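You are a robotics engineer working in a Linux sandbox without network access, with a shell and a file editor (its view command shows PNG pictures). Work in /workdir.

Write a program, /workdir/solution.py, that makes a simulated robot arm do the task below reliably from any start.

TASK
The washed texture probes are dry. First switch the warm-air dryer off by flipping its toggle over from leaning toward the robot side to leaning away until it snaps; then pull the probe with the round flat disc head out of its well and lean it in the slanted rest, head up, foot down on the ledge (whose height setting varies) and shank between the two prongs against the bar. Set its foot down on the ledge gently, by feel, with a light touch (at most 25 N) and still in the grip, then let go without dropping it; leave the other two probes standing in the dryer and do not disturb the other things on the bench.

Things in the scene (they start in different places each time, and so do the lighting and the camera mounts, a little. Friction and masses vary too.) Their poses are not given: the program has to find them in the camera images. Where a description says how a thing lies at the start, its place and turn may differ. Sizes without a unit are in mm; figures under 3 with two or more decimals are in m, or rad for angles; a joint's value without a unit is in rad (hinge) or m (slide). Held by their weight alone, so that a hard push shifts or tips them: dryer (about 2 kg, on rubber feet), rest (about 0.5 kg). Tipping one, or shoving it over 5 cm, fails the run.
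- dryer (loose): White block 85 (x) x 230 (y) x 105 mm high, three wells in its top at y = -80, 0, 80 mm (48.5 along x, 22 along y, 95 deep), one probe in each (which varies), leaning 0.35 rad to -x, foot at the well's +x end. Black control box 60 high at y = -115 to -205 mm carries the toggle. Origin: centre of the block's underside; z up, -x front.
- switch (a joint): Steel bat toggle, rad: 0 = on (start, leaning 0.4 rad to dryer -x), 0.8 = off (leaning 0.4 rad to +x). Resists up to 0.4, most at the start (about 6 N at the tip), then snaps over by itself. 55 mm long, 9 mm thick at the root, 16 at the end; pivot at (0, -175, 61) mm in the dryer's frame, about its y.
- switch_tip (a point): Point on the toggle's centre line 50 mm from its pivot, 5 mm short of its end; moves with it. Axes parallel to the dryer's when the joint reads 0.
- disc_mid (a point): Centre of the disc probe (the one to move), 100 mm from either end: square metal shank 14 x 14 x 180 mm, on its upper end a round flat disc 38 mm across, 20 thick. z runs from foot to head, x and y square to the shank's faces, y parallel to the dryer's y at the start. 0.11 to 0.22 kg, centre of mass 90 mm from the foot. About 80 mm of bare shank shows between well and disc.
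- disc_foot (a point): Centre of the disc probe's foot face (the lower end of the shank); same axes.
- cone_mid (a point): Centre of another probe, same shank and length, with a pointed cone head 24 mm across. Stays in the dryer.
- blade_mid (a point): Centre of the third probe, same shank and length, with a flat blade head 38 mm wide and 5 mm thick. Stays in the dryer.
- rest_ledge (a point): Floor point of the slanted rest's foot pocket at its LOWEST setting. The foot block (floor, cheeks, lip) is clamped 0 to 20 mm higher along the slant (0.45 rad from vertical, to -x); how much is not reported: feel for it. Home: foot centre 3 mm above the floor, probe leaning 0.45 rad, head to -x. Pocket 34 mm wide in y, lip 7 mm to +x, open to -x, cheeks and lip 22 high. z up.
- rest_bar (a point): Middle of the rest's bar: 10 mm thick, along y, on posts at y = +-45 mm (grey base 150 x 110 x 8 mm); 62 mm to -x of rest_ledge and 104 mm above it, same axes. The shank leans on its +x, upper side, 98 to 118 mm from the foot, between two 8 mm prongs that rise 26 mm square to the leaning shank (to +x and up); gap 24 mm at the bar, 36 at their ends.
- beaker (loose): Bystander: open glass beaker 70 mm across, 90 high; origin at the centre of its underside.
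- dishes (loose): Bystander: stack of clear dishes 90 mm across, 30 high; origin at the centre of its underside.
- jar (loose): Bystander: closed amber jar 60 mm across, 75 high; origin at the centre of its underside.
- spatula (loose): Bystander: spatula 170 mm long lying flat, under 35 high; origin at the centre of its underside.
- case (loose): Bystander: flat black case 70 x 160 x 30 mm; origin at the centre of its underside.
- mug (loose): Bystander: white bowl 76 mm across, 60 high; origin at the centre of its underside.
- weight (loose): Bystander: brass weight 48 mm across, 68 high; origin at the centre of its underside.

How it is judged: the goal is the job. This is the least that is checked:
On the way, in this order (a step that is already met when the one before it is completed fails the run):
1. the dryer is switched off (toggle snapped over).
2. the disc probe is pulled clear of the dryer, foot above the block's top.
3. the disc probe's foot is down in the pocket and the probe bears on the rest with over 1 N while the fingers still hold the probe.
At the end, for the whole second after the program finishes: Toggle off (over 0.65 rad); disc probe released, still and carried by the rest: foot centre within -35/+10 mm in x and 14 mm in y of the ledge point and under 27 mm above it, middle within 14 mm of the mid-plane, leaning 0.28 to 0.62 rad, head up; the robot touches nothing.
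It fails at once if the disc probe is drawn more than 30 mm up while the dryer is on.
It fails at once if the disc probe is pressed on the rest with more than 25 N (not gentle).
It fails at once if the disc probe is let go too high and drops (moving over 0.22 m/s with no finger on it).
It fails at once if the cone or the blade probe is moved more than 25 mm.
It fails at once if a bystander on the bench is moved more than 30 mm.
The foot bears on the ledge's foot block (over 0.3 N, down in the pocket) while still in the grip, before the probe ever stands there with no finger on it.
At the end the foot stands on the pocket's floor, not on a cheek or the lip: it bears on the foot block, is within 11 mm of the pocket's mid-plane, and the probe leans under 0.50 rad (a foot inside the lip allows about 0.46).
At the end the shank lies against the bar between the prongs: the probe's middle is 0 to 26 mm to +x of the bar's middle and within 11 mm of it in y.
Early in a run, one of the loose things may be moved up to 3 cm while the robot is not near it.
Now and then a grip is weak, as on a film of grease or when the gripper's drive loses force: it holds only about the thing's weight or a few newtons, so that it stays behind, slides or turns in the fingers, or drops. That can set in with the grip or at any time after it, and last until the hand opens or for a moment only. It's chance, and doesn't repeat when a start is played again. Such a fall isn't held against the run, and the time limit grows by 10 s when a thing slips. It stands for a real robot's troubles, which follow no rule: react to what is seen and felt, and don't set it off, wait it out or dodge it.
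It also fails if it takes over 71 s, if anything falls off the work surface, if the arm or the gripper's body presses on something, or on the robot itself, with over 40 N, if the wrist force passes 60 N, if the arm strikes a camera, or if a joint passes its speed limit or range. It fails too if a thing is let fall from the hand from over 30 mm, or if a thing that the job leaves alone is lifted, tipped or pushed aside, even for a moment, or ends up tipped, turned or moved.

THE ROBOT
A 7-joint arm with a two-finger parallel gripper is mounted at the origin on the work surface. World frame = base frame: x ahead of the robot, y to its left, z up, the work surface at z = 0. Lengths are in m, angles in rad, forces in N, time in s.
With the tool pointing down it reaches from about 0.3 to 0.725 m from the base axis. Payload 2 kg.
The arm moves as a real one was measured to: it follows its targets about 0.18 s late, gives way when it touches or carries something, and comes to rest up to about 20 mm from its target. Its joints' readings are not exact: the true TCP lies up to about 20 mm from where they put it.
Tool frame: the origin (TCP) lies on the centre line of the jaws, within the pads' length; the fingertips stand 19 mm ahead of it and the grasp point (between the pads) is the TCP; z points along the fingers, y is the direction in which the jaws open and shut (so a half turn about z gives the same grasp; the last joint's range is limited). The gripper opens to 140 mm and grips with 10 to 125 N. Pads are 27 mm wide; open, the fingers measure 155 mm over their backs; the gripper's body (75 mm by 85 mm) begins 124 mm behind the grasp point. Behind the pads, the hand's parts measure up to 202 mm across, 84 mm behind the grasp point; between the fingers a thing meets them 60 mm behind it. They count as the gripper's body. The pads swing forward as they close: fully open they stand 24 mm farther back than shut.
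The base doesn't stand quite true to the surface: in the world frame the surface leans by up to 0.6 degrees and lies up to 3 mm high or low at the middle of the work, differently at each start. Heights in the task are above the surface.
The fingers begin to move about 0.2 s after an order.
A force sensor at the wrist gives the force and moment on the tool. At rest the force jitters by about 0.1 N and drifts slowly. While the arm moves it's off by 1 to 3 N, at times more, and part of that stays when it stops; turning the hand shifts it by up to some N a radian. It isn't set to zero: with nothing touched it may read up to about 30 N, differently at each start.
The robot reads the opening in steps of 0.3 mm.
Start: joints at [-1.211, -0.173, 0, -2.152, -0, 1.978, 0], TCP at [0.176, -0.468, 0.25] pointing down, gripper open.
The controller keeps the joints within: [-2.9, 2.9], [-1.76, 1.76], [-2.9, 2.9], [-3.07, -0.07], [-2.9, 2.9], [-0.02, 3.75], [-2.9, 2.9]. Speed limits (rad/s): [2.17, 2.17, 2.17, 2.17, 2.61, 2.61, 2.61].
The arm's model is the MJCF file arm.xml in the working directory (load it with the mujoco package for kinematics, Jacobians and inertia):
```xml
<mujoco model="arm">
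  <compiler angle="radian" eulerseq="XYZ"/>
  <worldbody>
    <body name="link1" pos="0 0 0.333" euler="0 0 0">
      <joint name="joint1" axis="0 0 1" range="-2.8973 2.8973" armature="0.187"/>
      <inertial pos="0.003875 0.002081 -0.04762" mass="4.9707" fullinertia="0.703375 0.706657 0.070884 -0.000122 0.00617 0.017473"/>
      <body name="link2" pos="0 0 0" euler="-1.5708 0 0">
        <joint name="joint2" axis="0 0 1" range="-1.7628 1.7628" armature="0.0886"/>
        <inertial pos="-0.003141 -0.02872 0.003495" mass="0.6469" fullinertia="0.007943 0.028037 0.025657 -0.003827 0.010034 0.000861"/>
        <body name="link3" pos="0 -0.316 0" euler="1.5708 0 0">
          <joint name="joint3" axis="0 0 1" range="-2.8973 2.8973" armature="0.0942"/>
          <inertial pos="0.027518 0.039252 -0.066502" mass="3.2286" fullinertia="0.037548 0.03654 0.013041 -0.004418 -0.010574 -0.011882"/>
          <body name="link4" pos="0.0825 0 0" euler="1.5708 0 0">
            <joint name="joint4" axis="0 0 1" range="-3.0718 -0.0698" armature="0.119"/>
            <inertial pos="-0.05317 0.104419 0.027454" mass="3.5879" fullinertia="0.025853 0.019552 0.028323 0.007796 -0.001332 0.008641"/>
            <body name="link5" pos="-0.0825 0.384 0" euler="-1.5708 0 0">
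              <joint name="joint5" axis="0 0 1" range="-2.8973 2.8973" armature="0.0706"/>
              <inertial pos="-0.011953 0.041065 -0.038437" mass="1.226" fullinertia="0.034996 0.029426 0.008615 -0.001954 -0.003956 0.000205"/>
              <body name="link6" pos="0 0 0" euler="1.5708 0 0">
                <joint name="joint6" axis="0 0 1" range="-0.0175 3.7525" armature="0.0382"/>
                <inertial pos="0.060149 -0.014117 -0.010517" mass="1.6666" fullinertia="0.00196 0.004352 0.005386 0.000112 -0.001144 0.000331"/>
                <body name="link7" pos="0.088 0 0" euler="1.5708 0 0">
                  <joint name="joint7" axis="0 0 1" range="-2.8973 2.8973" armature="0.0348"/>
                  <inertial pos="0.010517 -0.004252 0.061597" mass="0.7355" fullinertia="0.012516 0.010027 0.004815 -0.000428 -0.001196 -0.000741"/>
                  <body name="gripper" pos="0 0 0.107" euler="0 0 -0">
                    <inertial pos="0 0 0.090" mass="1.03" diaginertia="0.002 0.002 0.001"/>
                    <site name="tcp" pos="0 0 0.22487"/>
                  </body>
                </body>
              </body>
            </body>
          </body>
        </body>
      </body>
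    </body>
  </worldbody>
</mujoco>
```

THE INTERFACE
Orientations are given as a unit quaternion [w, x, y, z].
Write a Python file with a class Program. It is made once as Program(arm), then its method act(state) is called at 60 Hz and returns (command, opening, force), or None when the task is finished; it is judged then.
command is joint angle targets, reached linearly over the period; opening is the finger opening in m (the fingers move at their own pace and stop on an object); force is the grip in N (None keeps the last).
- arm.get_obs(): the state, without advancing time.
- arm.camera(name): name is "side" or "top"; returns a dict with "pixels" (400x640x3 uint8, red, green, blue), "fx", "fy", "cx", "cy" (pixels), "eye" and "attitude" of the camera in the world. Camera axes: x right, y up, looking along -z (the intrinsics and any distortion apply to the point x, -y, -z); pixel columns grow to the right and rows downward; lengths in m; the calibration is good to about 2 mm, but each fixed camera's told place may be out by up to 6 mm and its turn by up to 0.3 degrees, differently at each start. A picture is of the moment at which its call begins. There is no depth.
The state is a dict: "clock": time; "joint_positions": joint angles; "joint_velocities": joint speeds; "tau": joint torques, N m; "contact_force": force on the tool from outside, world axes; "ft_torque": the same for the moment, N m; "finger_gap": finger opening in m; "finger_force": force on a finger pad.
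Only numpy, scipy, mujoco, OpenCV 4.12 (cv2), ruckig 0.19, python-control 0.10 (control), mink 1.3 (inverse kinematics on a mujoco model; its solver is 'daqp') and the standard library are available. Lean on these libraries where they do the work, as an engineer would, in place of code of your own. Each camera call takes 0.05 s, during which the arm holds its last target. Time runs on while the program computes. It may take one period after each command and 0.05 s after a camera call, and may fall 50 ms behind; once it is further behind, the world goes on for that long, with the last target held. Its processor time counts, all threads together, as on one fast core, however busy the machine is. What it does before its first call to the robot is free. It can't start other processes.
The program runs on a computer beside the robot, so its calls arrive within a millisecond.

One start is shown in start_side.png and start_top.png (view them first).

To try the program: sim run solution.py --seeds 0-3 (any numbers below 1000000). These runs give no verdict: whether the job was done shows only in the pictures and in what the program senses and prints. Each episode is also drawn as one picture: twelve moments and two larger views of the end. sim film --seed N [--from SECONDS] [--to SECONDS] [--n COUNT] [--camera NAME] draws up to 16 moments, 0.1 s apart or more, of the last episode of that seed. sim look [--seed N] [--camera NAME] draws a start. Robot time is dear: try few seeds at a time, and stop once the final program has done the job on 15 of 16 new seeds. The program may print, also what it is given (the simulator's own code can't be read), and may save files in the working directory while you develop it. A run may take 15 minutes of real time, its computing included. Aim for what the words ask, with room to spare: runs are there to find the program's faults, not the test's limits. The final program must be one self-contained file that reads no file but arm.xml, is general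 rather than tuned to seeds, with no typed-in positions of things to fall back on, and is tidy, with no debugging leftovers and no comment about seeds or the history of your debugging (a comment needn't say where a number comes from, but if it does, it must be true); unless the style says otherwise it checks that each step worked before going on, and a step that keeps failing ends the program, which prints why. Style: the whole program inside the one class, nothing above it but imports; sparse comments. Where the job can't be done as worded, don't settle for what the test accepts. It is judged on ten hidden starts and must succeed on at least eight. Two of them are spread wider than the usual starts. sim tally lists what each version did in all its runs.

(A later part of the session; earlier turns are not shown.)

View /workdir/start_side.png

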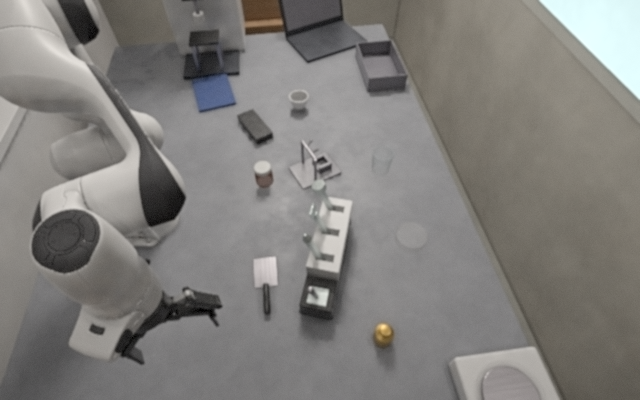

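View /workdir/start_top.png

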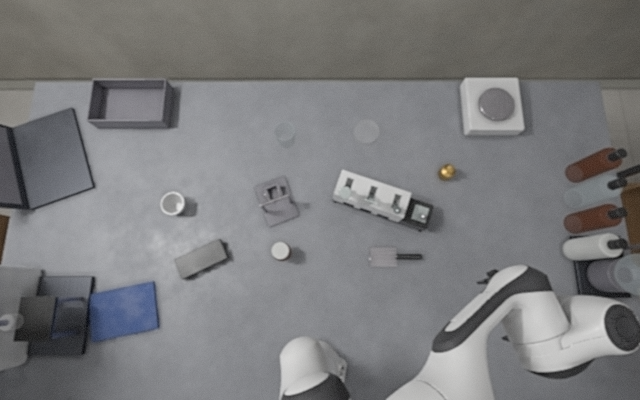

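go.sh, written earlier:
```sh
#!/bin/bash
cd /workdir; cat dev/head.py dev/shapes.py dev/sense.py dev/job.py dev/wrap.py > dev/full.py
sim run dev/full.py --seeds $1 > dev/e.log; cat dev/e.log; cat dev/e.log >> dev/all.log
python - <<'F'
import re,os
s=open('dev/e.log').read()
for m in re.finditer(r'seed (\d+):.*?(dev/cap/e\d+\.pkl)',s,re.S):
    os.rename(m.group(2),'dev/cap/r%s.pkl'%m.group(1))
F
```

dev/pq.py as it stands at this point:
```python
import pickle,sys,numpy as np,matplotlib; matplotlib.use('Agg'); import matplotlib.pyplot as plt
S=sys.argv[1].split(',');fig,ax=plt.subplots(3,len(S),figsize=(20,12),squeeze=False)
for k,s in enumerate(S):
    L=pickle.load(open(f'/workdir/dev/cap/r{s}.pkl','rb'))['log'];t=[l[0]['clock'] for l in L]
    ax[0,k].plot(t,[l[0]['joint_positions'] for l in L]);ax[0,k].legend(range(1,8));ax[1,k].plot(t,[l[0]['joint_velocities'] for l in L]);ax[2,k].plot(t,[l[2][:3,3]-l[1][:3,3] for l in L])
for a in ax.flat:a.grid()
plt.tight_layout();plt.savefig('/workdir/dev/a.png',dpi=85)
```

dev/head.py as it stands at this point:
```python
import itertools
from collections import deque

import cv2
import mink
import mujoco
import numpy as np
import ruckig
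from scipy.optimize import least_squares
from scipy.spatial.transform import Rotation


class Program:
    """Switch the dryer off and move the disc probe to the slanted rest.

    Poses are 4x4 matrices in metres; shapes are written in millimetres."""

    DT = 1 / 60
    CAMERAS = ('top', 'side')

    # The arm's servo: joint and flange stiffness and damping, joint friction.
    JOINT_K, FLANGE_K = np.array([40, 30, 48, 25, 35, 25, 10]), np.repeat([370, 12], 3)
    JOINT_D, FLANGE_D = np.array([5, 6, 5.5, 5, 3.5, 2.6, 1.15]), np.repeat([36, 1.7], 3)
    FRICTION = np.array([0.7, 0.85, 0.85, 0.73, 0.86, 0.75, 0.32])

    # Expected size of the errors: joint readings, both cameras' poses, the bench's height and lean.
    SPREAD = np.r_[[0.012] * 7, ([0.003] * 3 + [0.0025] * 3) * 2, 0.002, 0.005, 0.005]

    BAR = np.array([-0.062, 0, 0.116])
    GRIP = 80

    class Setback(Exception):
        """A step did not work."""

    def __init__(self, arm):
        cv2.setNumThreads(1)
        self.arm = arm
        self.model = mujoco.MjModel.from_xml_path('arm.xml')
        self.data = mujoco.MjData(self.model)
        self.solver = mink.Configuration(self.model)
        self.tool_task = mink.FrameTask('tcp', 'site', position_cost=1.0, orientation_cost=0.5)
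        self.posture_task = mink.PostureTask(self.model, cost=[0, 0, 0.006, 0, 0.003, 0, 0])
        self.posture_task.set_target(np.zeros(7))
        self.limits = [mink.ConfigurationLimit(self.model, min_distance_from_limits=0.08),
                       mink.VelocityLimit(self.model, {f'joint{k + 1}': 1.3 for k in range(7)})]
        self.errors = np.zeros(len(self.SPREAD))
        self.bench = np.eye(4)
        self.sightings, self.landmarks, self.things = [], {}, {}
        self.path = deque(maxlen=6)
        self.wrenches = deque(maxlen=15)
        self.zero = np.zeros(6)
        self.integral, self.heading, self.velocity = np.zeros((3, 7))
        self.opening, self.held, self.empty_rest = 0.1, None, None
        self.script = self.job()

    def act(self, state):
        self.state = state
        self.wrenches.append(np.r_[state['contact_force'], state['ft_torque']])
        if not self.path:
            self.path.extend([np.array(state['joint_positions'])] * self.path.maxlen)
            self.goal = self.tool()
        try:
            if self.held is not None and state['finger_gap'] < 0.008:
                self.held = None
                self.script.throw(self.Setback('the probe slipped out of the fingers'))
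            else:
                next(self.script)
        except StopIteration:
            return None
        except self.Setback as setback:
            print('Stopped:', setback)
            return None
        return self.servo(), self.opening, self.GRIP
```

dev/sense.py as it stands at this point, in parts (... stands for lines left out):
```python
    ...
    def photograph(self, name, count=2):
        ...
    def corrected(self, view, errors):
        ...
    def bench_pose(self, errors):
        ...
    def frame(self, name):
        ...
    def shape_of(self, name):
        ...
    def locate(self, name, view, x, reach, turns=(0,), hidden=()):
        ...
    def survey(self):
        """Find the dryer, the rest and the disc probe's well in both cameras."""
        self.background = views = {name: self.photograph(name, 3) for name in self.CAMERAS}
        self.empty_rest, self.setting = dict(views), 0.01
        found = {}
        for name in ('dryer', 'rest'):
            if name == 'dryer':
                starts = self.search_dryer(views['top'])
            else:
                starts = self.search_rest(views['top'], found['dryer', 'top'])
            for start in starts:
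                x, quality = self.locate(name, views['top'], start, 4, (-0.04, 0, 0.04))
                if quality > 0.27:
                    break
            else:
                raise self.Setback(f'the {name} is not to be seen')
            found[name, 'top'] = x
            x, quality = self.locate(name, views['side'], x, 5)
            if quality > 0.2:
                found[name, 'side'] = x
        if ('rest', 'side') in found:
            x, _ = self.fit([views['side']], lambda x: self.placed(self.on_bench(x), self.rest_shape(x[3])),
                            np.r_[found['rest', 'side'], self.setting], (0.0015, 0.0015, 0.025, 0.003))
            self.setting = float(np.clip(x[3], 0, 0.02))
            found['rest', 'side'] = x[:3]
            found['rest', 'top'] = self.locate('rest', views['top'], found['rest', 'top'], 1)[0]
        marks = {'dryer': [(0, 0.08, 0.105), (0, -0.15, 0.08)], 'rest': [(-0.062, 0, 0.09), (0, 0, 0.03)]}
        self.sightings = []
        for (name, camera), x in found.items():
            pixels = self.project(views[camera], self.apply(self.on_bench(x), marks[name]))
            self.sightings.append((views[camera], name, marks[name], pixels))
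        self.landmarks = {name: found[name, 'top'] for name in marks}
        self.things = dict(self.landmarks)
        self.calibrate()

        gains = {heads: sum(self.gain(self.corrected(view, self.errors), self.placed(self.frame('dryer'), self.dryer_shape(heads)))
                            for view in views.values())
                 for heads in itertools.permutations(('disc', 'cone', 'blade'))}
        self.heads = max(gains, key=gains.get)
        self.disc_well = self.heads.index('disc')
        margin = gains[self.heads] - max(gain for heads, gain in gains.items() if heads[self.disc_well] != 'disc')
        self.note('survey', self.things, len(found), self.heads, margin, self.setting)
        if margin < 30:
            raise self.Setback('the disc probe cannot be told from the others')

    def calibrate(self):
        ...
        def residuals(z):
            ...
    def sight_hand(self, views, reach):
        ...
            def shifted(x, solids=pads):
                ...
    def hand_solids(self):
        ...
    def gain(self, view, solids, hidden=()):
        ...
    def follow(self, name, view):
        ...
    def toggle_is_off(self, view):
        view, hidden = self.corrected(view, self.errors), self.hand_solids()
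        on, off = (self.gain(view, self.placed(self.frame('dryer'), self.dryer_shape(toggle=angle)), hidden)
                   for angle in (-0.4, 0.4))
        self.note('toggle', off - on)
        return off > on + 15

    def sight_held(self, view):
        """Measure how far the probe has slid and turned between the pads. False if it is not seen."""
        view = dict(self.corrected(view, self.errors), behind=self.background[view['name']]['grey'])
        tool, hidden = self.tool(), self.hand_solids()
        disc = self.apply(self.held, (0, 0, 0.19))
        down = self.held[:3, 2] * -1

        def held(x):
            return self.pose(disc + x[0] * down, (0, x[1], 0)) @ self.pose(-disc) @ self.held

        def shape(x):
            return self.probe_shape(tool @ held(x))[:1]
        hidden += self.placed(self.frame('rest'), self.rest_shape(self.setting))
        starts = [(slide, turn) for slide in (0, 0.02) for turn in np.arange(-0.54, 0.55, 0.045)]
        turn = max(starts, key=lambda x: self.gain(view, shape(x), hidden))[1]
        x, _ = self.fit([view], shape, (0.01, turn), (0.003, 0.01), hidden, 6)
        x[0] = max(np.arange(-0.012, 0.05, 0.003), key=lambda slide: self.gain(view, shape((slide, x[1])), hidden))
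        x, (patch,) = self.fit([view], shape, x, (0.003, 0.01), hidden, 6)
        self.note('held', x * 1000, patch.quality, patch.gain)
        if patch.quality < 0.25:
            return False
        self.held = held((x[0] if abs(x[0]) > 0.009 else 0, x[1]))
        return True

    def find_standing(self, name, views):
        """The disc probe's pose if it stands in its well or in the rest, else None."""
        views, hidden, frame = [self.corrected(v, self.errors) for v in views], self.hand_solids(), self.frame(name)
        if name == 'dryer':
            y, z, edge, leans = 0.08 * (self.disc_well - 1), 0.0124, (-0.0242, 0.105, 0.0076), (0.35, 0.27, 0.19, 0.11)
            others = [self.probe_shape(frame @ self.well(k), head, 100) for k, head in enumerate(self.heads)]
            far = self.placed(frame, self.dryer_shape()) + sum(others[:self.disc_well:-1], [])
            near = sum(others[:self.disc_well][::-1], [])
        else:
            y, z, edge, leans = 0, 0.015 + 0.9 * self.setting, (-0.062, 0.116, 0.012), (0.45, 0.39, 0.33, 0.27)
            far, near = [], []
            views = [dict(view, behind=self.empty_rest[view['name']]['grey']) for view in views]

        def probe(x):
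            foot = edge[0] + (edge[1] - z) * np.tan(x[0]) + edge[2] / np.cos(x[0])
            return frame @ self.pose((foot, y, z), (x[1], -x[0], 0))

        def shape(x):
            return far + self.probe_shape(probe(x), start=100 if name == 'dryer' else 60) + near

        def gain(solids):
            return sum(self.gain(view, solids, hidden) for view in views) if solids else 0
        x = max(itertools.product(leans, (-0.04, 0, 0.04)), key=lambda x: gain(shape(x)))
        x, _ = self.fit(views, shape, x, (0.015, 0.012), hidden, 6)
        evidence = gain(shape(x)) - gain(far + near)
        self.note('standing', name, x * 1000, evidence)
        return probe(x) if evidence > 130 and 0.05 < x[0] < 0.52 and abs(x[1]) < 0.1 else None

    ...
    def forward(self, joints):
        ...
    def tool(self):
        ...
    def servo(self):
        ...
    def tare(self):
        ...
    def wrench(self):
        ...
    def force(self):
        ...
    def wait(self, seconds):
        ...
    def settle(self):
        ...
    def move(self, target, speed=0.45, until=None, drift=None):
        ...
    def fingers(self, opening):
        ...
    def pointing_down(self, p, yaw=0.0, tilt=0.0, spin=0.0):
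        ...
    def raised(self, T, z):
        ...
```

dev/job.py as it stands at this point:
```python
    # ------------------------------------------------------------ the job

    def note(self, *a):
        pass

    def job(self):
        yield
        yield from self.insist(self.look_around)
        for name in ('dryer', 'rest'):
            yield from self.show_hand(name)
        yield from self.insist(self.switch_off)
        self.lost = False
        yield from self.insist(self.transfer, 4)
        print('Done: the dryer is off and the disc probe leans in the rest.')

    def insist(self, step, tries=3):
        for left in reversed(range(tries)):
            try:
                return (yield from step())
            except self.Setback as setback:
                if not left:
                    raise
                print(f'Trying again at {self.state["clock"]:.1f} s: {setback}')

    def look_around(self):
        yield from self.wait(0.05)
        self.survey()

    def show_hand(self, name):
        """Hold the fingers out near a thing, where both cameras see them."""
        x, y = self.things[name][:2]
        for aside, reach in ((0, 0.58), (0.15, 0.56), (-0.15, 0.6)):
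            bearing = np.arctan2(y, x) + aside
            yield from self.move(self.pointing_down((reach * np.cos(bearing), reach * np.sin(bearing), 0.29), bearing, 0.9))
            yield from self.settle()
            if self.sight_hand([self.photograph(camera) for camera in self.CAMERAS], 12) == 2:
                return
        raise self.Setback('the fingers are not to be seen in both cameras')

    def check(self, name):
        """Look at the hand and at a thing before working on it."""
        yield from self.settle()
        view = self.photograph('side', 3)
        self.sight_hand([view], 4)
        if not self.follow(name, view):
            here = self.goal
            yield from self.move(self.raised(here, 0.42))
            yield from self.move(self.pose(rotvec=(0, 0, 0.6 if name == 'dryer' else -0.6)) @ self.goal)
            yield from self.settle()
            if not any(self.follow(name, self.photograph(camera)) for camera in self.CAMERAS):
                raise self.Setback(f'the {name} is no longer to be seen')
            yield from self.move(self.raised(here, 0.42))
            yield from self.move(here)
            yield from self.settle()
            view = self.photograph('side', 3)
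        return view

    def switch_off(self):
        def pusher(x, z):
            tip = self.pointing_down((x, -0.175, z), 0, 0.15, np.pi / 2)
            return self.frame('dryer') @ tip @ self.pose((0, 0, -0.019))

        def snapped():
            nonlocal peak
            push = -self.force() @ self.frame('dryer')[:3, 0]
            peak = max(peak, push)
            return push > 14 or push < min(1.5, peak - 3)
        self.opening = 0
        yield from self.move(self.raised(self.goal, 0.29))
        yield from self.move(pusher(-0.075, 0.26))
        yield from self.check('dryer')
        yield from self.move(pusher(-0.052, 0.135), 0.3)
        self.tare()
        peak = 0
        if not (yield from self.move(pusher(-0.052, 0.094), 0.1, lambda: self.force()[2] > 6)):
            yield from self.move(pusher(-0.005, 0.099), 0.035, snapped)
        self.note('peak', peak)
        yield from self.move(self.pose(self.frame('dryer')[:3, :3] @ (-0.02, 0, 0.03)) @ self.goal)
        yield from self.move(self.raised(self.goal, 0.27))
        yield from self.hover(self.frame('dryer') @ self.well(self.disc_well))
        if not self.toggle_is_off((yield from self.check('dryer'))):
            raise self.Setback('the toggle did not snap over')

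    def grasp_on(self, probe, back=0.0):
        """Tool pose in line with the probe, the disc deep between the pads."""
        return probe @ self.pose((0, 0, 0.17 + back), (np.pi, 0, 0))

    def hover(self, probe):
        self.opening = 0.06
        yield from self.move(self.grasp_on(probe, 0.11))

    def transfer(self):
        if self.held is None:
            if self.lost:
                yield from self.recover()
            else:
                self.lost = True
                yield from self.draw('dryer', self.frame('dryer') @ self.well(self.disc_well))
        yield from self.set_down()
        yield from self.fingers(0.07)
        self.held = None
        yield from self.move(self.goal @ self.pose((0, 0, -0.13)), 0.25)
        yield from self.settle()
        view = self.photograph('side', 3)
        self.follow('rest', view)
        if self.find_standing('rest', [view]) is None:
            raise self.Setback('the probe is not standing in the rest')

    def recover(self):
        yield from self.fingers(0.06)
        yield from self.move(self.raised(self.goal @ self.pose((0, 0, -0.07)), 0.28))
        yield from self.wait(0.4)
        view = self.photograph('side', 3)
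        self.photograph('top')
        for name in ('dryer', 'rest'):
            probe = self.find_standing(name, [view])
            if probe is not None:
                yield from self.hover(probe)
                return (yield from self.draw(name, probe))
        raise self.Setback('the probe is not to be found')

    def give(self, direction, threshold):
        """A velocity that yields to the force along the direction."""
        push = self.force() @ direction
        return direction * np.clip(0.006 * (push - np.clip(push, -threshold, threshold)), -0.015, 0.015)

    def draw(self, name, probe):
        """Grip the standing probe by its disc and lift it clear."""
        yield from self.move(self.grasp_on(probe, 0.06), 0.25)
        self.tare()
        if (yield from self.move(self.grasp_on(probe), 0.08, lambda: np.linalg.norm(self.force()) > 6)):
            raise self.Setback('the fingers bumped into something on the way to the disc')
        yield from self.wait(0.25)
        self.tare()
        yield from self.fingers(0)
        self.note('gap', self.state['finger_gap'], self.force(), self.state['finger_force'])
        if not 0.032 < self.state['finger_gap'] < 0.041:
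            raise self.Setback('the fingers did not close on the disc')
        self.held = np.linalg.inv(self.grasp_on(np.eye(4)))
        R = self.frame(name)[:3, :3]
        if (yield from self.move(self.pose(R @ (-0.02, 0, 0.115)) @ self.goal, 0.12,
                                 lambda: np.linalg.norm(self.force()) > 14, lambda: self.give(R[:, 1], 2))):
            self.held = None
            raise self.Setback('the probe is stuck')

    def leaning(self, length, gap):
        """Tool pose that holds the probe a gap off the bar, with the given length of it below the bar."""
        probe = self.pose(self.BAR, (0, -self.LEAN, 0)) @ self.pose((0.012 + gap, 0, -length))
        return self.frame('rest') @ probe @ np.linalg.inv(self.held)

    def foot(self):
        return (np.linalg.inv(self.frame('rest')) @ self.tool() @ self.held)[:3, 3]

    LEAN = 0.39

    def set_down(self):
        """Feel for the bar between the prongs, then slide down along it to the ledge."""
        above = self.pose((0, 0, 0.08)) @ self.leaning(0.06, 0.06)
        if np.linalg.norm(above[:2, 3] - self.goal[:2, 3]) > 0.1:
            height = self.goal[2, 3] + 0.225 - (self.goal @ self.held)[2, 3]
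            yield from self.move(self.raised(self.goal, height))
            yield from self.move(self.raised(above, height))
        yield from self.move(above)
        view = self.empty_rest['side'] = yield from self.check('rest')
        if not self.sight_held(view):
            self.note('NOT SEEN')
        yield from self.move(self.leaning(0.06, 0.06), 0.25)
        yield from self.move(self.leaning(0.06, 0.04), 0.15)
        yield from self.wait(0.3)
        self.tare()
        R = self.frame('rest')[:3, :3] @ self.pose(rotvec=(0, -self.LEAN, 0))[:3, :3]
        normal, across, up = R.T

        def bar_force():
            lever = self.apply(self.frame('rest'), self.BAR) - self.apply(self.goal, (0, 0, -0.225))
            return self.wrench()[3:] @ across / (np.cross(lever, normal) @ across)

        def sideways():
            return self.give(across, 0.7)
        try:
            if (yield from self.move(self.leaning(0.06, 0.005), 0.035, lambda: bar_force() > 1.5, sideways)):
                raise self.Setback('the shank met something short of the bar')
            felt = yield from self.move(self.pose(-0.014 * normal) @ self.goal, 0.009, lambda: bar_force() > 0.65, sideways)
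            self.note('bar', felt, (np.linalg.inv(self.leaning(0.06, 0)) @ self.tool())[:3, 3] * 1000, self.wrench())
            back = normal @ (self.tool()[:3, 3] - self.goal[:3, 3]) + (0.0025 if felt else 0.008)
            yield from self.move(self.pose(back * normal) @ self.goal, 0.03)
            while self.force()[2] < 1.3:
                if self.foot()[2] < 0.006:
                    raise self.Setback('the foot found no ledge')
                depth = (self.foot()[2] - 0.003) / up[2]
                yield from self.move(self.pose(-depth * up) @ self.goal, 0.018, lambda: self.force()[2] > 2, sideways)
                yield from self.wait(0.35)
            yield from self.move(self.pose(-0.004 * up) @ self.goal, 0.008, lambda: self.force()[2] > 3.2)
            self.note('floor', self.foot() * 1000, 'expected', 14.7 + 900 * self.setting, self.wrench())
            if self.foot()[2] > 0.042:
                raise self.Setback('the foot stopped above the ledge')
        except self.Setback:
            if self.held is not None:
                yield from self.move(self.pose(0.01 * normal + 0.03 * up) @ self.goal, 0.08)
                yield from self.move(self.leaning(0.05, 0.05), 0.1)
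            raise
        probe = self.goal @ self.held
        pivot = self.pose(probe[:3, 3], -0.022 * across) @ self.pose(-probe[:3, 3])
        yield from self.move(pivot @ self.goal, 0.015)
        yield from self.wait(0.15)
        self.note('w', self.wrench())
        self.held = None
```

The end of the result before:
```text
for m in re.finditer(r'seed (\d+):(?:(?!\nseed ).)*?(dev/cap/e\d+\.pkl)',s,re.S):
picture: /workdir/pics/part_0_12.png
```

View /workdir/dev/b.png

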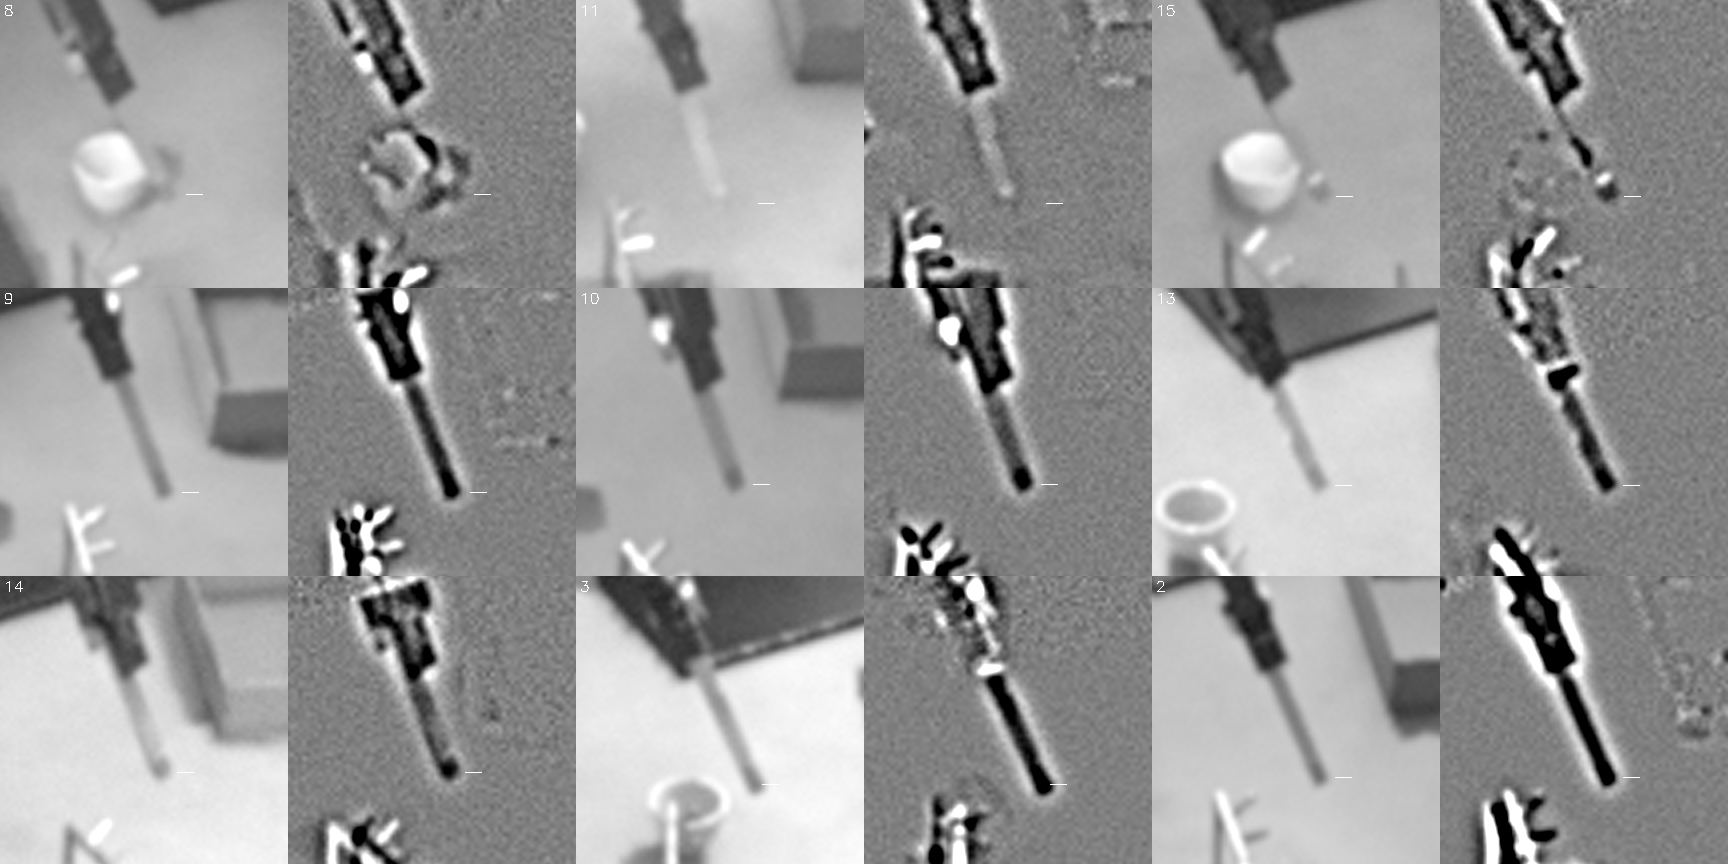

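```bash
cd /workdir; sim tally; python - <<'E'
import pickle,numpy as np
from scipy.spatial.transform import Rotation as R
np.set_printoptions(precision=3,suppress=True,linewidth=200)
L=pickle.load(open('dev/cap/r11.pkl','rb'))['log']
for l in L[::20]:
    if 15<l[0]['clock']<26:print(round(l[0]['clock'],1),l[0]['joint_positions'],(l[2][:3,3]-l[1][:3,3])*1e3,R.from_matrix(l[2][:3,:3]@l[1][:3,:3].T).as_rotvec(),round(l[0]['finger_force'],1),round(l[0]['finger_gap'],4),l[0]['contact_force']-l[5][:3])
E
```

```text
version 1, dev/cap.py: 24 runs, on seeds 0-23; peak wrist force 0 N, highest fall 0 mm, largest shift of a thing to be left alone 0 mm
version 2, dev/exp1.py: 2 runs, on seeds 0-1; peak wrist force 1 N, highest fall 0 mm, largest shift of a thing to be left alone 0 mm
version 3, dev/full.py: 2 runs, on seeds 0-1; peak wrist force 11 N, highest fall 0 mm, largest shift of a thing to be left alone 0 mm
version 4, dev/full.py: 6 runs, on seeds 2-7; peak wrist force 11 N, highest fall 0 mm, largest shift of a thing to be left alone 0 mm
version 5, dev/full.py: 8 runs, on seeds 8-15; peak wrist force 11 N, highest fall 0 mm, largest shift of a thing to be left alone 0 mm
The program as it stands hasn't run.
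15.1 [-0.756 -0.292  0.015 -2.26   0.041  2.149  0.84 ] [ -3.331 -18.416  -0.037] [ 0.028 -0.001 -0.108] 0.0 0.0599 [ 0.74  -0.171  1.881]
15.4 [-0.596 -0.459  0.021 -2.43   0.003  2.217  0.557] [ -1.295 -18.861   0.592] [ 0.028  0.001 -0.113] 0.0 0.0599 [-0.311 -0.948  0.665]
15.8 [-0.421 -0.637  0.007 -2.591 -0.023  2.271  0.26 ] [  1.616 -15.383   0.393] [ 0.023  0.004 -0.097] 0.0 0.0599 [ 0.069 -0.795  1.904]
16.1 [-0.314 -0.764 -0.01  -2.692 -0.031  2.29   0.057] [-0.475 -4.     0.58 ] [ 0.006 -0.001 -0.024] 0.0 0.0599 [-0.021  1.461  0.753]
16.4 [-0.304 -0.776 -0.01  -2.702 -0.029  2.293  0.032] [-0.631 -0.859  0.201] [ 0.    -0.001 -0.002] 0.0 0.0599 [-0.134 -0.123  1.531]
16.8 [-0.305 -0.776 -0.006 -2.702 -0.025  2.293  0.03 ] [-0.21   0.519  0.187] [ 0.001 -0.001 -0.   ] 0.0 0.0599 [-0.028 -0.045  1.227]
17.4 [-0.308 -0.776 -0.003 -2.702 -0.023  2.293  0.028] [-0.328  0.223  0.278] [ 0.    -0.001 -0.   ] 0.0 0.0599 [-0.055 -0.163  0.973]
17.7 [-0.317 -0.743  0.004 -2.718 -0.019  2.342  0.023] [-2.993  1.681 11.823] [ 0.002 -0.003 -0.   ] 0.0 0.0599 [ 0.05  -0.524  2.375]
18.1 [-0.323 -0.653  0.008 -2.751 -0.021  2.459  0.022] [ 1.137 -0.137 -1.648] [ 0.003  0.003 -0.   ] 0.0 0.0599 [ 0.632 -0.436  0.408]
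18.4 [-0.323 -0.65   0.009 -2.758 -0.022  2.47   0.022] [-2.979  1.259  7.177] [0.002 0.002 0.   ] 0.0 0.0599 [-0.767  0.373  1.305]
18.7 [-0.324 -0.574  0.009 -2.779 -0.026  2.57   0.025] [-2.5    0.626  6.18 ] [-0. -0. -0.] 0.0 0.0599 [-0.059  0.624  0.431]
19.1 [-0.325 -0.493  0.009 -2.787 -0.027  2.658  0.026] [-0.265  0.071  1.77 ] [ 0. -0. -0.] 0.0 0.0599 [ 0.301  0.531 -0.497]
19.4 [-0.326 -0.484  0.009 -2.787 -0.027  2.667  0.026] [ 0.404 -0.215 -0.834] [ 0.  0. -0.] 0.0 0.0599 [-0.096  0.109 -0.281]
19.7 [-0.326 -0.484  0.009 -2.787 -0.027  2.667  0.026] [ 0.497 -0.281 -0.625] [ 0.  0. -0.] 78.2 0.0357 [-0.857 -0.225  2.242]
20.1 [-0.326 -0.491  0.009 -2.787 -0.027  2.658  0.026] [ 0.834 -0.5   -8.594] [ 0.     0.002 -0.   ] 78.5 0.0357 [ 1.606 -0.855 -3.021]
20.4 [-0.326 -0.59   0.009 -2.753 -0.027  2.519  0.026] [ -2.257  -0.438 -11.023] [ 0.001  0.008 -0.002] 78.4 0.0357 [ 0.101 -1.043 -0.76 ]
20.7 [-0.324 -0.66   0.009 -2.701 -0.025  2.399  0.024] [ -0.701  -0.608 -13.362] [ 0.001  0.007 -0.001] 78.4 0.0357 [-0.77   0.015 -3.097]
21.1 [-0.323 -0.713  0.009 -2.639 -0.023  2.287  0.022] [-1.496 -0.009 -2.973] [ 0.001  0.004 -0.001] 78.4 0.0357 [-0.677  0.09  -0.345]
21.4 [-0.323 -0.716  0.009 -2.634 -0.023  2.28   0.022] [ -1.382   0.113 -10.193] [ 0.     0.002 -0.001] 78.4 0.0357 [-0.007 -0.366 -3.134]
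21.7 [-0.322 -0.727  0.009 -2.495 -0.022  2.127  0.022] [ -1.228   0.219 -17.006] [ 0.001  0.005 -0.001] 78.4 0.0357 [-0.635 -0.403 -1.729]
22.1 [-0.322 -0.718  0.009 -2.391 -0.021  2.033  0.02 ] [-0.112  0.124 -2.746] [ 0.001  0.003 -0.   ] 78.4 0.0357 [ 0.09   0.348 -1.883]
22.4 [-0.315 -0.71   0.012 -2.384 -0.02   2.036  0.021] [-10.432  -8.196  -1.635] [ 0.001  0.004 -0.012] 81.2 0.0357 [-1.44  -0.954 -1.896]
22.7 [-0.219 -0.577  0.064 -2.297 -0.012  2.093  0.081] [-21.84  -27.154  -1.487] [ 0.003  0.005 -0.034] 81.2 0.0357 [-0.341 -2.144 -3.622]
23.1 [-0.009 -0.347  0.115 -2.11  -0.061  2.144  0.225] [-11.527 -34.933  -1.434] [ 0.002  0.007 -0.034] 81.2 0.0357 [-0.888  0.596 -1.833]
23.4 [ 0.21  -0.196  0.091 -1.966 -0.131  2.15   0.351] [ -2.316 -10.041  -1.264] [ 0.001  0.003 -0.011] 81.3 0.0357 [ 0.969  1.312 -2.313]
23.7 [ 0.295 -0.174  0.035 -1.944 -0.152  2.148  0.372] [-0.325 -1.859 -0.637] [-0.     0.002 -0.002] 81.3 0.0357 [-0.224 -0.161 -1.654]
24.1 [ 0.314 -0.166  0.019 -2.001 -0.163  2.211  0.388] [ 0.435  1.047 12.12 ] [-0.     0.002 -0.   ] 81.3 0.0357 [ 0.794  0.177 -2.248]
24.4 [ 0.314 -0.155  0.015 -2.081 -0.173  2.3    0.401] [ 0.165 -0.274 -2.694] [-0.001  0.004 -0.001] 81.3 0.0357 [-0.296  0.11  -2.27 ]
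25.1 [ 0.314 -0.155  0.015 -2.081 -0.173  2.302  0.401] [ 0.403 -0.249 -1.715] [-0.001  0.003 -0.001] 81.3 0.0357 [-0.167 -0.023 -1.845]
25.5 [ 0.319 -0.152  0.018 -2.136 -0.194  2.376  0.426] [-1.485 -5.147 17.927] [-0.001  0.015 -0.003] 81.3 0.0357 [-0.886 -1.59  -0.666]
25.8 [ 0.327 -0.083  0.028 -2.273 -0.303  2.623  0.546] [-1.225 -2.326  4.884] [-0.001  0.01  -0.001] 81.3 0.0357 [-0.529  0.695 -3.779]
```

```bash
cd /workdir; cat > dev/pf.py <<'E'
import pickle,sys,os,numpy as np,matplotlib; matplotlib.use('Agg'); import matplotlib.pyplot as plt
S=[s for s in range(int(sys.argv[1]),int(sys.argv[2])+1) if os.path.exists(f'dev/cap/r{s}.pkl')];fig,ax=plt.subplots(4,4,figsize=(20,12))
for a,s in zip(ax.flat,S):
    L=pickle.load(open(f'/workdir/dev/cap/r{s}.pkl','rb'))['log'];L=[l for l in L if 18<l[0]['clock']<45];t=[l[0]['clock'] for l in L]
    a.plot(t,[l[0]['finger_force'] for l in L]);a.plot(t,[l[0]['finger_gap']*2e3 for l in L]);a.set_title(s);a.set_ylim(60,90)
plt.tight_layout();plt.savefig('/workdir/dev/a.png',dpi=85)
E
python dev/pf.py 0 15; python - <<'E'
import pickle,numpy as np
np.set_printoptions(precision=3,suppress=True,linewidth=200)
L=pickle.load(open('dev/cap/r11.pkl','rb'))['log']
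for l in L:
    if 22.05<l[0]['clock']<22.45:print(round(l[0]['clock'],2),round(l[0]['finger_force'],1),round(l[0]['finger_gap'],4),l[0]['contact_force']-l[5][:3],l[0]['ft_torque']-l[5][3:])
E
```

View /workdir/dev/a.png

```text
22.07 78.4 0.0357 [-0.096 -0.013 -2.117] [ 0.079  0.242 -0.011]
22.08 78.4 0.0357 [ 0.035  0.109 -1.611] [0.102 0.216 0.002]
22.1 78.4 0.0357 [-0.214 -0.234 -2.142] [ 0.087  0.275 -0.01 ]
22.12 78.4 0.0357 [-0.167  0.02  -1.707] [0.09  0.222 0.01 ]
22.13 78.4 0.0357 [-0.107 -0.176 -1.866] [ 0.065  0.197 -0.003]
22.15 78.4 0.0357 [ 0.376 -0.11  -1.996] [ 0.088  0.214 -0.001]
22.17 78.4 0.0357 [ 0.056 -0.06  -2.051] [ 0.089  0.224 -0.004]
22.18 78.5 0.0357 [ 0.826  0.634 -1.91 ] [ 0.45  -0.094  0.136]
22.2 77.8 0.0357 [-0.002 -0.415 -1.711] [-0.092  0.218 -0.057]
22.22 77.3 0.0357 [-0.056 -0.83  -1.92 ] [-0.19   0.213 -0.088]
22.23 76.8 0.0357 [ 0.37  -0.231 -2.045] [0.08  0.124 0.003]
22.25 57.5 0.036 [ 0.026 -0.656 -2.036] [-0.039  0.211 -0.043]
22.27 32.6 0.0367 [-0.14  -0.165 -2.252] [ 0.05   0.121 -0.006]
22.28 84.7 0.0357 [ 0.262 -1.041 -2.836] [ 0.038  0.381 -0.033]
22.3 81.1 0.0357 [-2.919  0.417 -3.025] [ 0.284  1.114 -0.056]
22.32 81.2 0.0357 [-0.703 -0.42  -2.064] [-0.038  0.314 -0.059]
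22.33 81.2 0.0357 [-0.582 -0.753 -2.229] [-0.129  0.082 -0.058]
22.35 81.2 0.0357 [-0.743 -0.732 -2.057] [-0.108  0.189 -0.068]
22.37 81.2 0.0357 [-1.449 -1.342 -2.173] [-0.077  0.39  -0.087]
22.38 81.2 0.0357 [-1.44  -0.954 -1.896] [-0.075  0.471 -0.092]
22.4 81.2 0.0357 [-1.345 -1.363 -2.377] [-0.102  0.432 -0.093]
22.42 81.2 0.0357 [-1.306 -1.072 -2.436] [-0.126  0.408 -0.096]
22.43 81.2 0.0357 [-0.87  -1.321 -2.441] [-0.129  0.423 -0.1  ]
```

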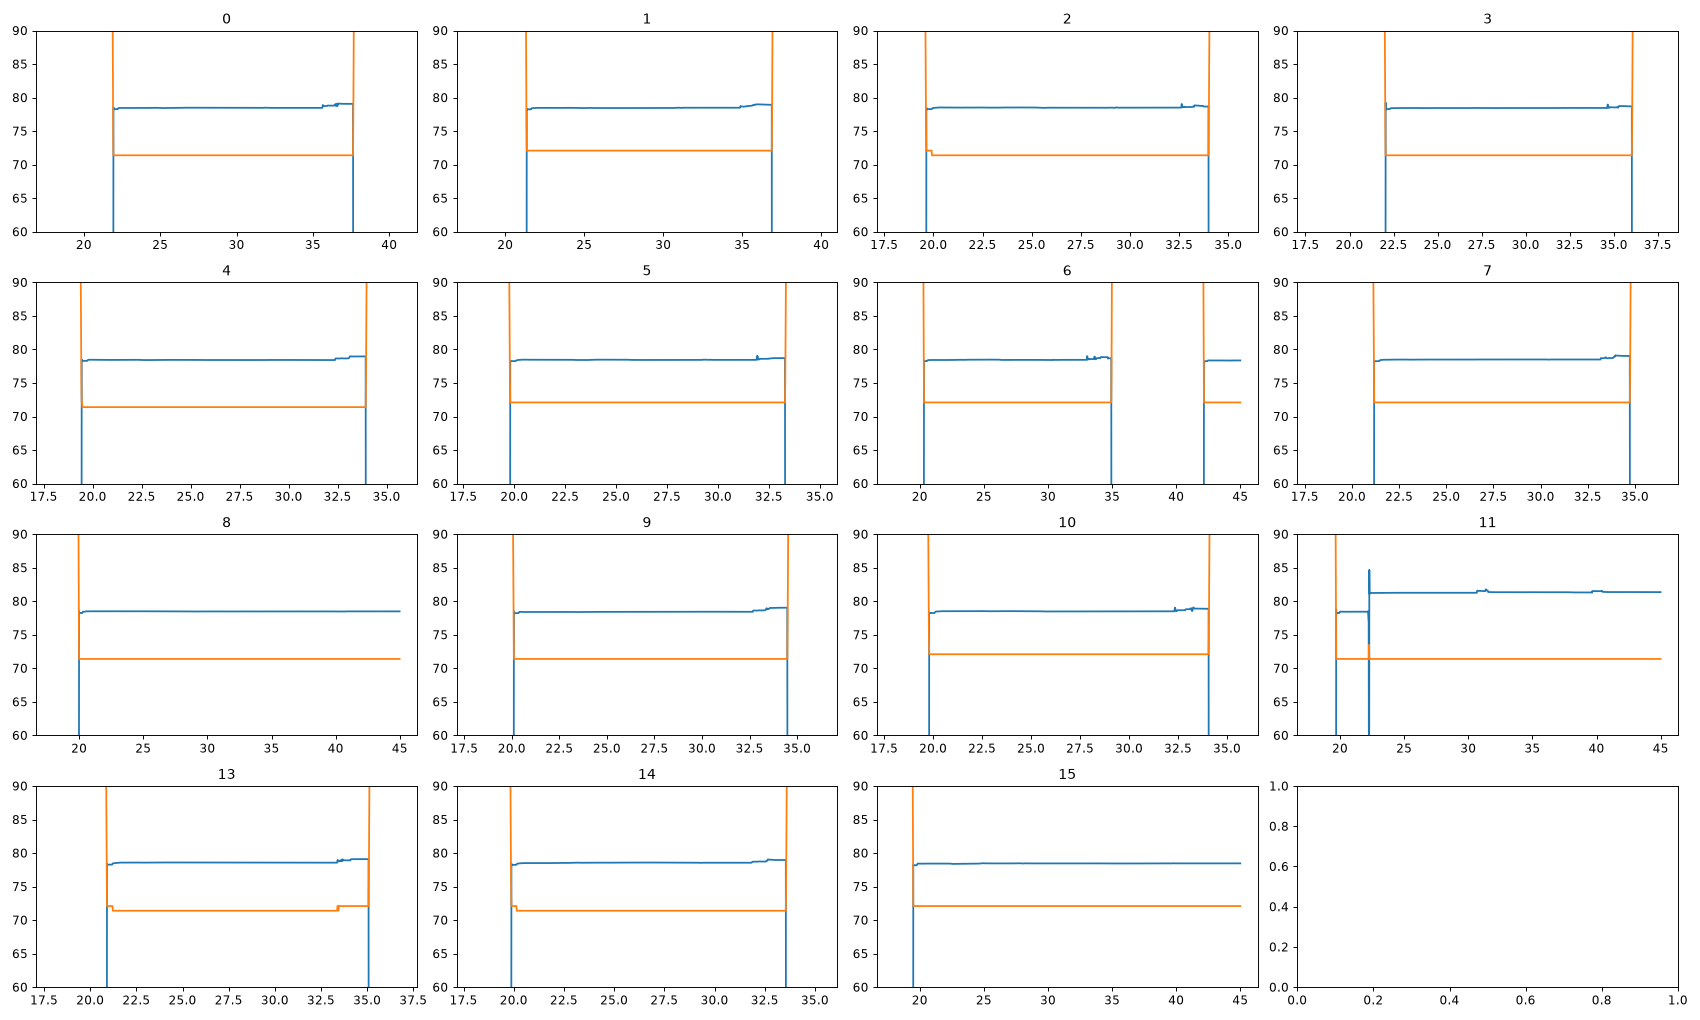

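```bash
cd /workdir; python - <<'E'
s=open('dev/head.py').read()
s=s.replace("self.opening, self.held, self.empty_rest = 0.1, None, None","self.opening, self.held, self.untouched = 0.1, None, True")
s=s.replace("            self.goal = self.tool()\n","            self.goal = self.home = self.tool()\n")
s=s.replace("    GRIP = 80\n","    LEAN = 0.39  # a little steeper than home, so that the foot comes down clear of the lip\n    GRIP = 80\n")
open('dev/head.py','w').write(s)
s=open('dev/sense.py').read()
a=s.index("    def sight_held(");b=s.index("    def find_standing(");s=s[:a]+s[b:]
s=s.replace('''            far, near = [], []
            views = [dict(view, behind=self.empty_rest[view['name']]['grey']) for view in views]
''','''            far, near = self.placed(frame, self.rest_shape(self.setting)), []
''').replace(" for view in views) if solids else 0"," for view in views)").replace("self.empty_rest, self.setting = dict(views), 0.01","self.setting = 0.01")
open('dev/sense.py','w').write(s)
E
cat > dev/job.py <<'E'
    # ------------------------------------------------------------ the job

    def note(self, *a):
        pass

    def job(self):
        yield
        yield from self.insist(self.look_around)
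        for name in ('dryer', 'rest'):
            yield from self.show_hand(name)
        yield from self.insist(self.switch_off)
        yield from self.insist(self.transfer, 4)
        print('Done: the dryer is off and the disc probe leans in the rest.')

    def insist(self, step, tries=3):
        for left in reversed(range(tries)):
            try:
                return (yield from step())
            except self.Setback as setback:
                if not left:
                    raise
                print(f'Trying again at {self.state["clock"]:.1f} s: {setback}')

    def look_around(self):
        yield from self.wait(0.05)
        self.survey()

    def show_hand(self, name):
        """Hold the fingers out near a thing, where both cameras see them."""
        x, y = self.things[name][:2]
        for aside, reach in ((0, 0.58), (0.15, 0.56), (-0.15, 0.6)):
            bearing = np.arctan2(y, x) + aside
            place = (reach * np.cos(bearing), reach * np.sin(bearing), 0.29)
            yield from self.move(self.pointing_down(place, bearing, 0.9))
            yield from self.settle()
            views = [self.photograph(camera) for camera in self.CAMERAS]
            if self.sight_hand(views, 12) == 2:
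                self.follow(name, views[1])
                return
        raise self.Setback('the fingers are not to be seen in both cameras')

    def travel(self, target):
        """Go to the target at a height that clears the probes in the dryer."""
        height = 0.28 if self.held is None else 0.4
        for waypoint in (self.raised(self.goal, height), self.raised(target, height), target):
            yield from self.move(waypoint)

    def stand_back(self):
        """Take the arm out of both cameras' way and look again."""
        yield from self.travel(self.raised(self.home, 0.3 if self.held is None else 0.4))
        yield from self.settle()
        views = [self.photograph(camera, 3) for camera in self.CAMERAS]
        for name in self.things:
            if not any(self.follow(name, view) for view in views):
                raise self.Setback(f'the {name} is no longer to be seen')
        return views

    def check(self, name):
        """Look at the hand and at a thing before working on it."""
        yield from self.settle()
        view = self.photograph('side', 3)
        self.sight_hand([view], 4)
        if not self.follow(name, view):
            here = np.linalg.inv(self.frame(name)) @ self.goal
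            view = (yield from self.stand_back())[1]
            yield from self.travel(self.frame(name) @ here)
        return view

    def switch_off(self):
        """Push the toggle over with the back of the shut fingers."""
        def pusher(x, z):
            tip = self.pointing_down((x, -0.175, z), 0, 0.15, np.pi / 2)
            return self.frame('dryer') @ tip @ self.pose((0, 0, -0.019))

        def snapped():
            nonlocal peak
            push = -self.force() @ self.frame('dryer')[:3, 0]
            peak = max(peak, push)
            return push > 15 or push < min(1.5, peak - 3)
        self.opening, peak = 0, 0
        yield from self.travel(pusher(-0.075, 0.262))
        yield from self.check('dryer')
        yield from self.move(pusher(-0.052, 0.135), 0.3)
        self.tare()
        if not (yield from self.move(pusher(-0.052, 0.094), 0.1, lambda: self.force()[2] > 6)):
            yield from self.move(pusher(-0.005, 0.099), 0.035, snapped)
        self.note('peak', peak)
        yield from self.move(self.pose(self.frame('dryer')[:3, :3] @ (-0.02, 0, 0.03)) @ self.goal)
        yield from self.move(self.raised(self.goal, 0.28))
        yield from self.hover(self.frame('dryer') @ self.well(self.disc_well))
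        if not self.toggle_is_off((yield from self.check('dryer'))):
            raise self.Setback('the toggle did not snap over')

    def grasp_on(self, probe, back=0.0):
        """Tool pose in line with the probe, the disc deep between the pads."""
        return probe @ self.pose((0, 0, 0.17 + back), (np.pi, 0, 0))

    def hover(self, probe):
        self.opening = 0.06
        yield from self.travel(self.grasp_on(probe, 0.115))

    def let_go(self):
        self.held = None
        yield from self.fingers(0.06)
        yield from self.move(self.goal @ self.pose((0, 0, -0.09)), 0.25)

    def transfer(self):
        if self.untouched:
            self.untouched = False
            yield from self.draw('dryer', self.frame('dryer') @ self.well(self.disc_well))
        elif self.held is None:
            yield from self.fetch_again()
        yield from self.approach_rest()
        yield from self.find_bar()
        yield from self.find_ledge()
        yield from self.let_go()
        if self.state['clock'] > 64:
            print('No time is left to look at the result.')
        elif self.find_standing('rest', (yield from self.stand_back())) is None:
            raise self.Setback('the probe is not standing in the rest')

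    def fetch_again(self):
        if self.opening == 0 or self.goal[2, 3] < 0.27:
            yield from self.let_go()
        views = yield from self.stand_back()
        for name in ('dryer', 'rest'):
            probe = self.find_standing(name, views)
            if probe is not None:
                yield from self.hover(probe)
                return (yield from self.draw(name, probe))
        raise self.Setback('the probe stands neither in its well nor in the rest')

    def give(self, direction, threshold):
        """A velocity that yields to the force along the direction."""
        push = self.force() @ direction
        return direction * np.clip(0.006 * (push - np.clip(push, -threshold, threshold)), -0.015, 0.015)

    def draw(self, name, probe):
        """Grip the standing probe by its disc and lift it clear."""
        yield from self.move(self.grasp_on(probe, 0.06), 0.25)
        self.tare()
        if (yield from self.move(self.grasp_on(probe), 0.08, lambda: np.linalg.norm(self.force()) > 6)):
            raise self.Setback('the fingers bumped into something on the way to the disc')
        yield from self.wait(0.25)
        self.tare()
        yield from self.fingers(0)
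        self.note('gap', self.state['finger_gap'], self.force(), self.state['finger_force'])
        if not 0.032 < self.state['finger_gap'] < 0.041:
            raise self.Setback('the fingers did not close on the disc')
        self.held = np.linalg.inv(self.grasp_on(np.eye(4)))
        R = self.frame(name)[:3, :3]
        start = self.goal

        def trouble():
            weak = self.state['finger_force'] < 15 and self.goal[2, 3] < start[2, 3] + 0.06
            return weak or np.linalg.norm(self.force()) > 14
        lift = self.pose(R @ (-0.02, 0, 0.115)) @ start
        if (yield from self.move(lift, 0.12, trouble, lambda: self.give(R[:, 1], 2))):
            yield from self.move(start, 0.04, lambda: self.force()[2] > 5)
            self.held = None
            raise self.Setback('the probe sticks or the grip is weak')

    def leaning(self, gap):
        """Tool pose that holds the probe a gap off the bar, its foot a little way below it."""
        probe = self.pose(self.BAR, (0, -self.LEAN, 0)) @ self.pose((0.012 + gap, 0, -0.035))
        return self.frame('rest') @ probe @ np.linalg.inv(self.held)

    def slant(self):
        """Directions off the bar, along the bar and up the leaning shank."""
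        return (self.frame('rest') @ self.pose(rotvec=(0, -self.LEAN, 0)))[:3, :3].T

    def foot(self):
        return (np.linalg.inv(self.frame('rest')) @ self.tool() @ self.held)[:3, 3]

    def approach_rest(self):
        """Stop far enough off the bar for a probe that has swung plumb in the fingers to clear it."""
        if np.linalg.norm(self.leaning(0.075)[:2, 3] - self.goal[:2, 3]) > 0.12:
            yield from self.travel(self.leaning(0.075))
        else:
            yield from self.move(self.leaning(0.075), 0.15)
        yield from self.check('rest')

    def find_bar(self):
        """Feel for the bar between the prongs. An early touch means the probe has turned in the grip."""
        normal, across, _ = self.slant()

        def push():
            lever = self.apply(self.frame('rest'), self.BAR) - self.apply(self.goal, (0, 0, -0.225))
            return self.wrench()[3:] @ across / (np.cross(lever, normal) @ across)

        def sideways():
            return self.give(across, 0.7)
        yield from self.move(self.leaning(0.068), 0.15)
        for _ in range(3):
            yield from self.wait(0.3)
            self.tare()
            felt = yield from self.move(self.leaning(0.005), 0.032, lambda: push() > 1.0, sideways)
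            if not felt:
                felt = yield from self.move(self.pose(-0.015 * normal) @ self.goal, 0.009, lambda: push() > 0.9, sideways)
            gap = normal @ (self.tool() - self.leaning(0))[:3, 3]
            self.note('bar', felt, gap * 1000, self.wrench())
            if not felt or gap < 0.004:
                back = normal @ (self.tool() - self.goal)[:3, 3] + (0.003 if felt else 0.009)
                return (yield from self.move(self.pose(back * normal) @ self.goal, 0.03))
            yield from self.move(self.pose(0.015 * normal) @ self.goal, 0.08)
            self.held = self.held @ self.pose((0, 0, 0.19), (0, np.arctan(gap / 0.155), 0)) @ self.pose((0, 0, -0.19))
            yield from self.move(self.leaning(0.018), 0.1)
        raise self.Setback('the shank keeps meeting something short of the bar')

    def find_ledge(self):
        """Slide down past the bar until the foot bears, then tip the shank onto the bar."""
        normal, across, up = self.slant()
        while self.force()[2] < 1.3 and self.foot()[2] > 0.006:
            lowest = self.pose((0.003 - self.foot()[2]) / up[2] * up) @ self.goal
            yield from self.move(lowest, 0.024, lambda: self.force()[2] > 2, lambda: self.give(across, 0.7))
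            yield from self.wait(0.35)
        if self.force()[2] < 1.3 or self.foot()[2] > 0.085:
            yield from self.move(self.pose(0.004 * normal + (0.085 - self.foot()[2]) * up) @ self.goal, 0.08)
            raise self.Setback('the foot found no ledge')
        yield from self.move(self.pose(-0.004 * up) @ self.goal, 0.008, lambda: self.force()[2] > 3)
        self.note('floor', self.foot() * 1000, 'expected', 14.7 + 900 * self.setting, self.wrench())
        foot = (self.goal @ self.held)[:3, 3]
        yield from self.move(self.pose(foot, -0.02 * across) @ self.pose(-foot) @ self.goal, 0.015)
        yield from self.wait(0.15)
        self.note('w', self.wrench())
E
cat > dev/show.sh <<'E'
grep -v -e calib -e 'hand ' -e 'follow dryer' -e pkl -e printed -e drawn dev/e.log| sed 's/(forces smoothed.*limit)//' | cut -c1-170
E
dev/go.sh 8,11,12,15 >/dev/null; sh dev/show.sh
```

```text
seed 8: ran (41.88 s, 1.72 s of it while the program computed)
  peaks : {'wrist_N': 10.98, 'joint_speed': 0.51}
    1.1 survey {'dryer': array([ 0.552, -0.158, -0.271]), 'rest': array([0.512, 0.251, 0.445])} 4 ('blade', 'disc', 'cone') 253.342 0.004
    6.9 follow rest side [ 15.253   1.237 -14.013] 0.566 1052.989 301.06
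    13.2 peak 10.049
    17.8 toggle 47.72
    20.3 gap 0.036 [-0.883 -0.34   1.404] 78.239
    25.8 follow rest side [0.227 0.287 0.208] 0.572 1085.477 1101.163
    29.5 bar True -0.223 [ 0.424  0.126 -0.05   0.14  -0.297  0.004]
    33.9 floor [-2.16   0.069 16.583] expected 18.045 [-1.25  -0.713  3.182 -0.006 -0.045 -0.008]
    34.7 w [-1.648 -0.578  3.91  -0.018  0.056  0.001]
    40.2 follow rest top [ -0.445   1.483 -11.726] 0.218 568.831 503.1
    40.2 follow rest side [-0.373  0.998 20.913] 0.515 879.43 863.864
    40.5 standing rest [417.512   3.953] 666.644
    Done: the dryer is off and the disc probe leans in the rest.
seed 11: ran (41.53 s, 1.77 s of it while the program computed)
  peaks : {'wrist_N': 10.55, 'joint_speed': 0.71}
    1.2 survey {'dryer': array([ 0.446, -0.23 , -0.324]), 'rest': array([0.626, 0.175, 0.019])} 4 ('cone', 'blade', 'disc') 455.253 0.007
    6.8 follow rest side [-7.733 26.93   8.272] 0.598 1285.148 405.132
    13.2 peak 10.055
    17.8 toggle 113.339
    20.3 gap 0.036 [-0.72  0.39  1.35] 78.243
    25.8 follow rest side [0.155 0.054 9.267] 0.621 1285.274 1259.629
    29.6 bar True -1.554 [ 0.988  0.048  0.024 -0.001 -0.332 -0.006]
    33.8 floor [-5.686  0.897 22.129] expected 21.434 [-1.156 -0.17   3.183 -0.102 -0.042 -0.037]
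    34.6 w [-0.991 -0.063  3.346 -0.082 -0.157 -0.031]
    40.0 follow rest top [ -0.739  -2.551 -23.903] 0.412 1157.59 1142.786
    40.1 standing rest [478.818  -5.912] 704.395
    Done: the dryer is off and the disc probe leans in the rest.
seed 12: ran (43.91 s, 1.54 s of it while the program computed)
  peaks : {'wrist_N': 11.13, 'joint_speed': 0.53}
    1.2 survey {'dryer': array([ 0.602,  0.044, -0.384]), 'rest': array([0.599, 0.351, 0.297])} 4 ('disc', 'blade', 'cone') 274.568 0.013
    7.9 follow rest side [-13.336   7.593 -14.177] 0.449 948.653 287.15
    14.7 peak 10.408
    19.5 toggle 56.164
    22.0 gap 0.036 [-0.82   0.167  1.604] 78.232
    27.5 follow rest side [0.072 0.316 9.913] 0.466 1011.911 1016.524
    31.6 bar True -4.479 [ 0.793  0.07   0.099  0.059 -0.331 -0.011]
    35.9 floor [-8.548  0.783 22.016] expected 26.624 [-0.854 -0.609  3.073 -0.116 -0.037 -0.052]
    36.8 w [-1.189 -0.652  4.55  -0.094 -0.13  -0.065]
    42.3 follow rest top [0.434 2.337 4.532] 0.315 1081.792 881.215
    42.5 standing rest [480.818   0.104] 835.795
    Done: the dryer is off and the disc probe leans in the rest.
seed 15: ran (40.88 s, 1.52 s of it while the program computed)
  peaks : {'wrist_N': 11.07, 'joint_speed': 0.54}
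    1.0 survey {'dryer': array([ 0.641,  0.041, -0.154]), 'rest': array([0.537, 0.264, 0.432])} 4 ('cone', 'disc', 'blade') 478.901 0.017
    6.5 follow rest side [20.062 15.404  0.198] 0.583 1149.955 119.414
    12.9 peak 10.458
    17.3 toggle 47.447
    19.8 gap 0.036 [-1.051  0.169  1.772] 78.213
    25.0 follow rest side [-0.319 -0.033 -3.065] 0.612 1225.77 1212.762
    29.1 bar True -3.667 [ 0.478  0.179 -0.182  0.139 -0.299  0.004]
    33.0 floor [-10.668   0.16   28.02 ] expected 30.03 [-1.316 -0.588  3.142 -0.057  0.014 -0.013]
    33.9 w [-1.764 -0.597  3.958  0.055  0.007  0.024]
    39.3 follow rest top [ -0.534   0.603 -14.717] 0.291 791.682 819.947
    39.5 standing rest [450.367 -13.219] 754.211
    Done: the dryer is off and the disc probe leans in the rest.
4 run
```

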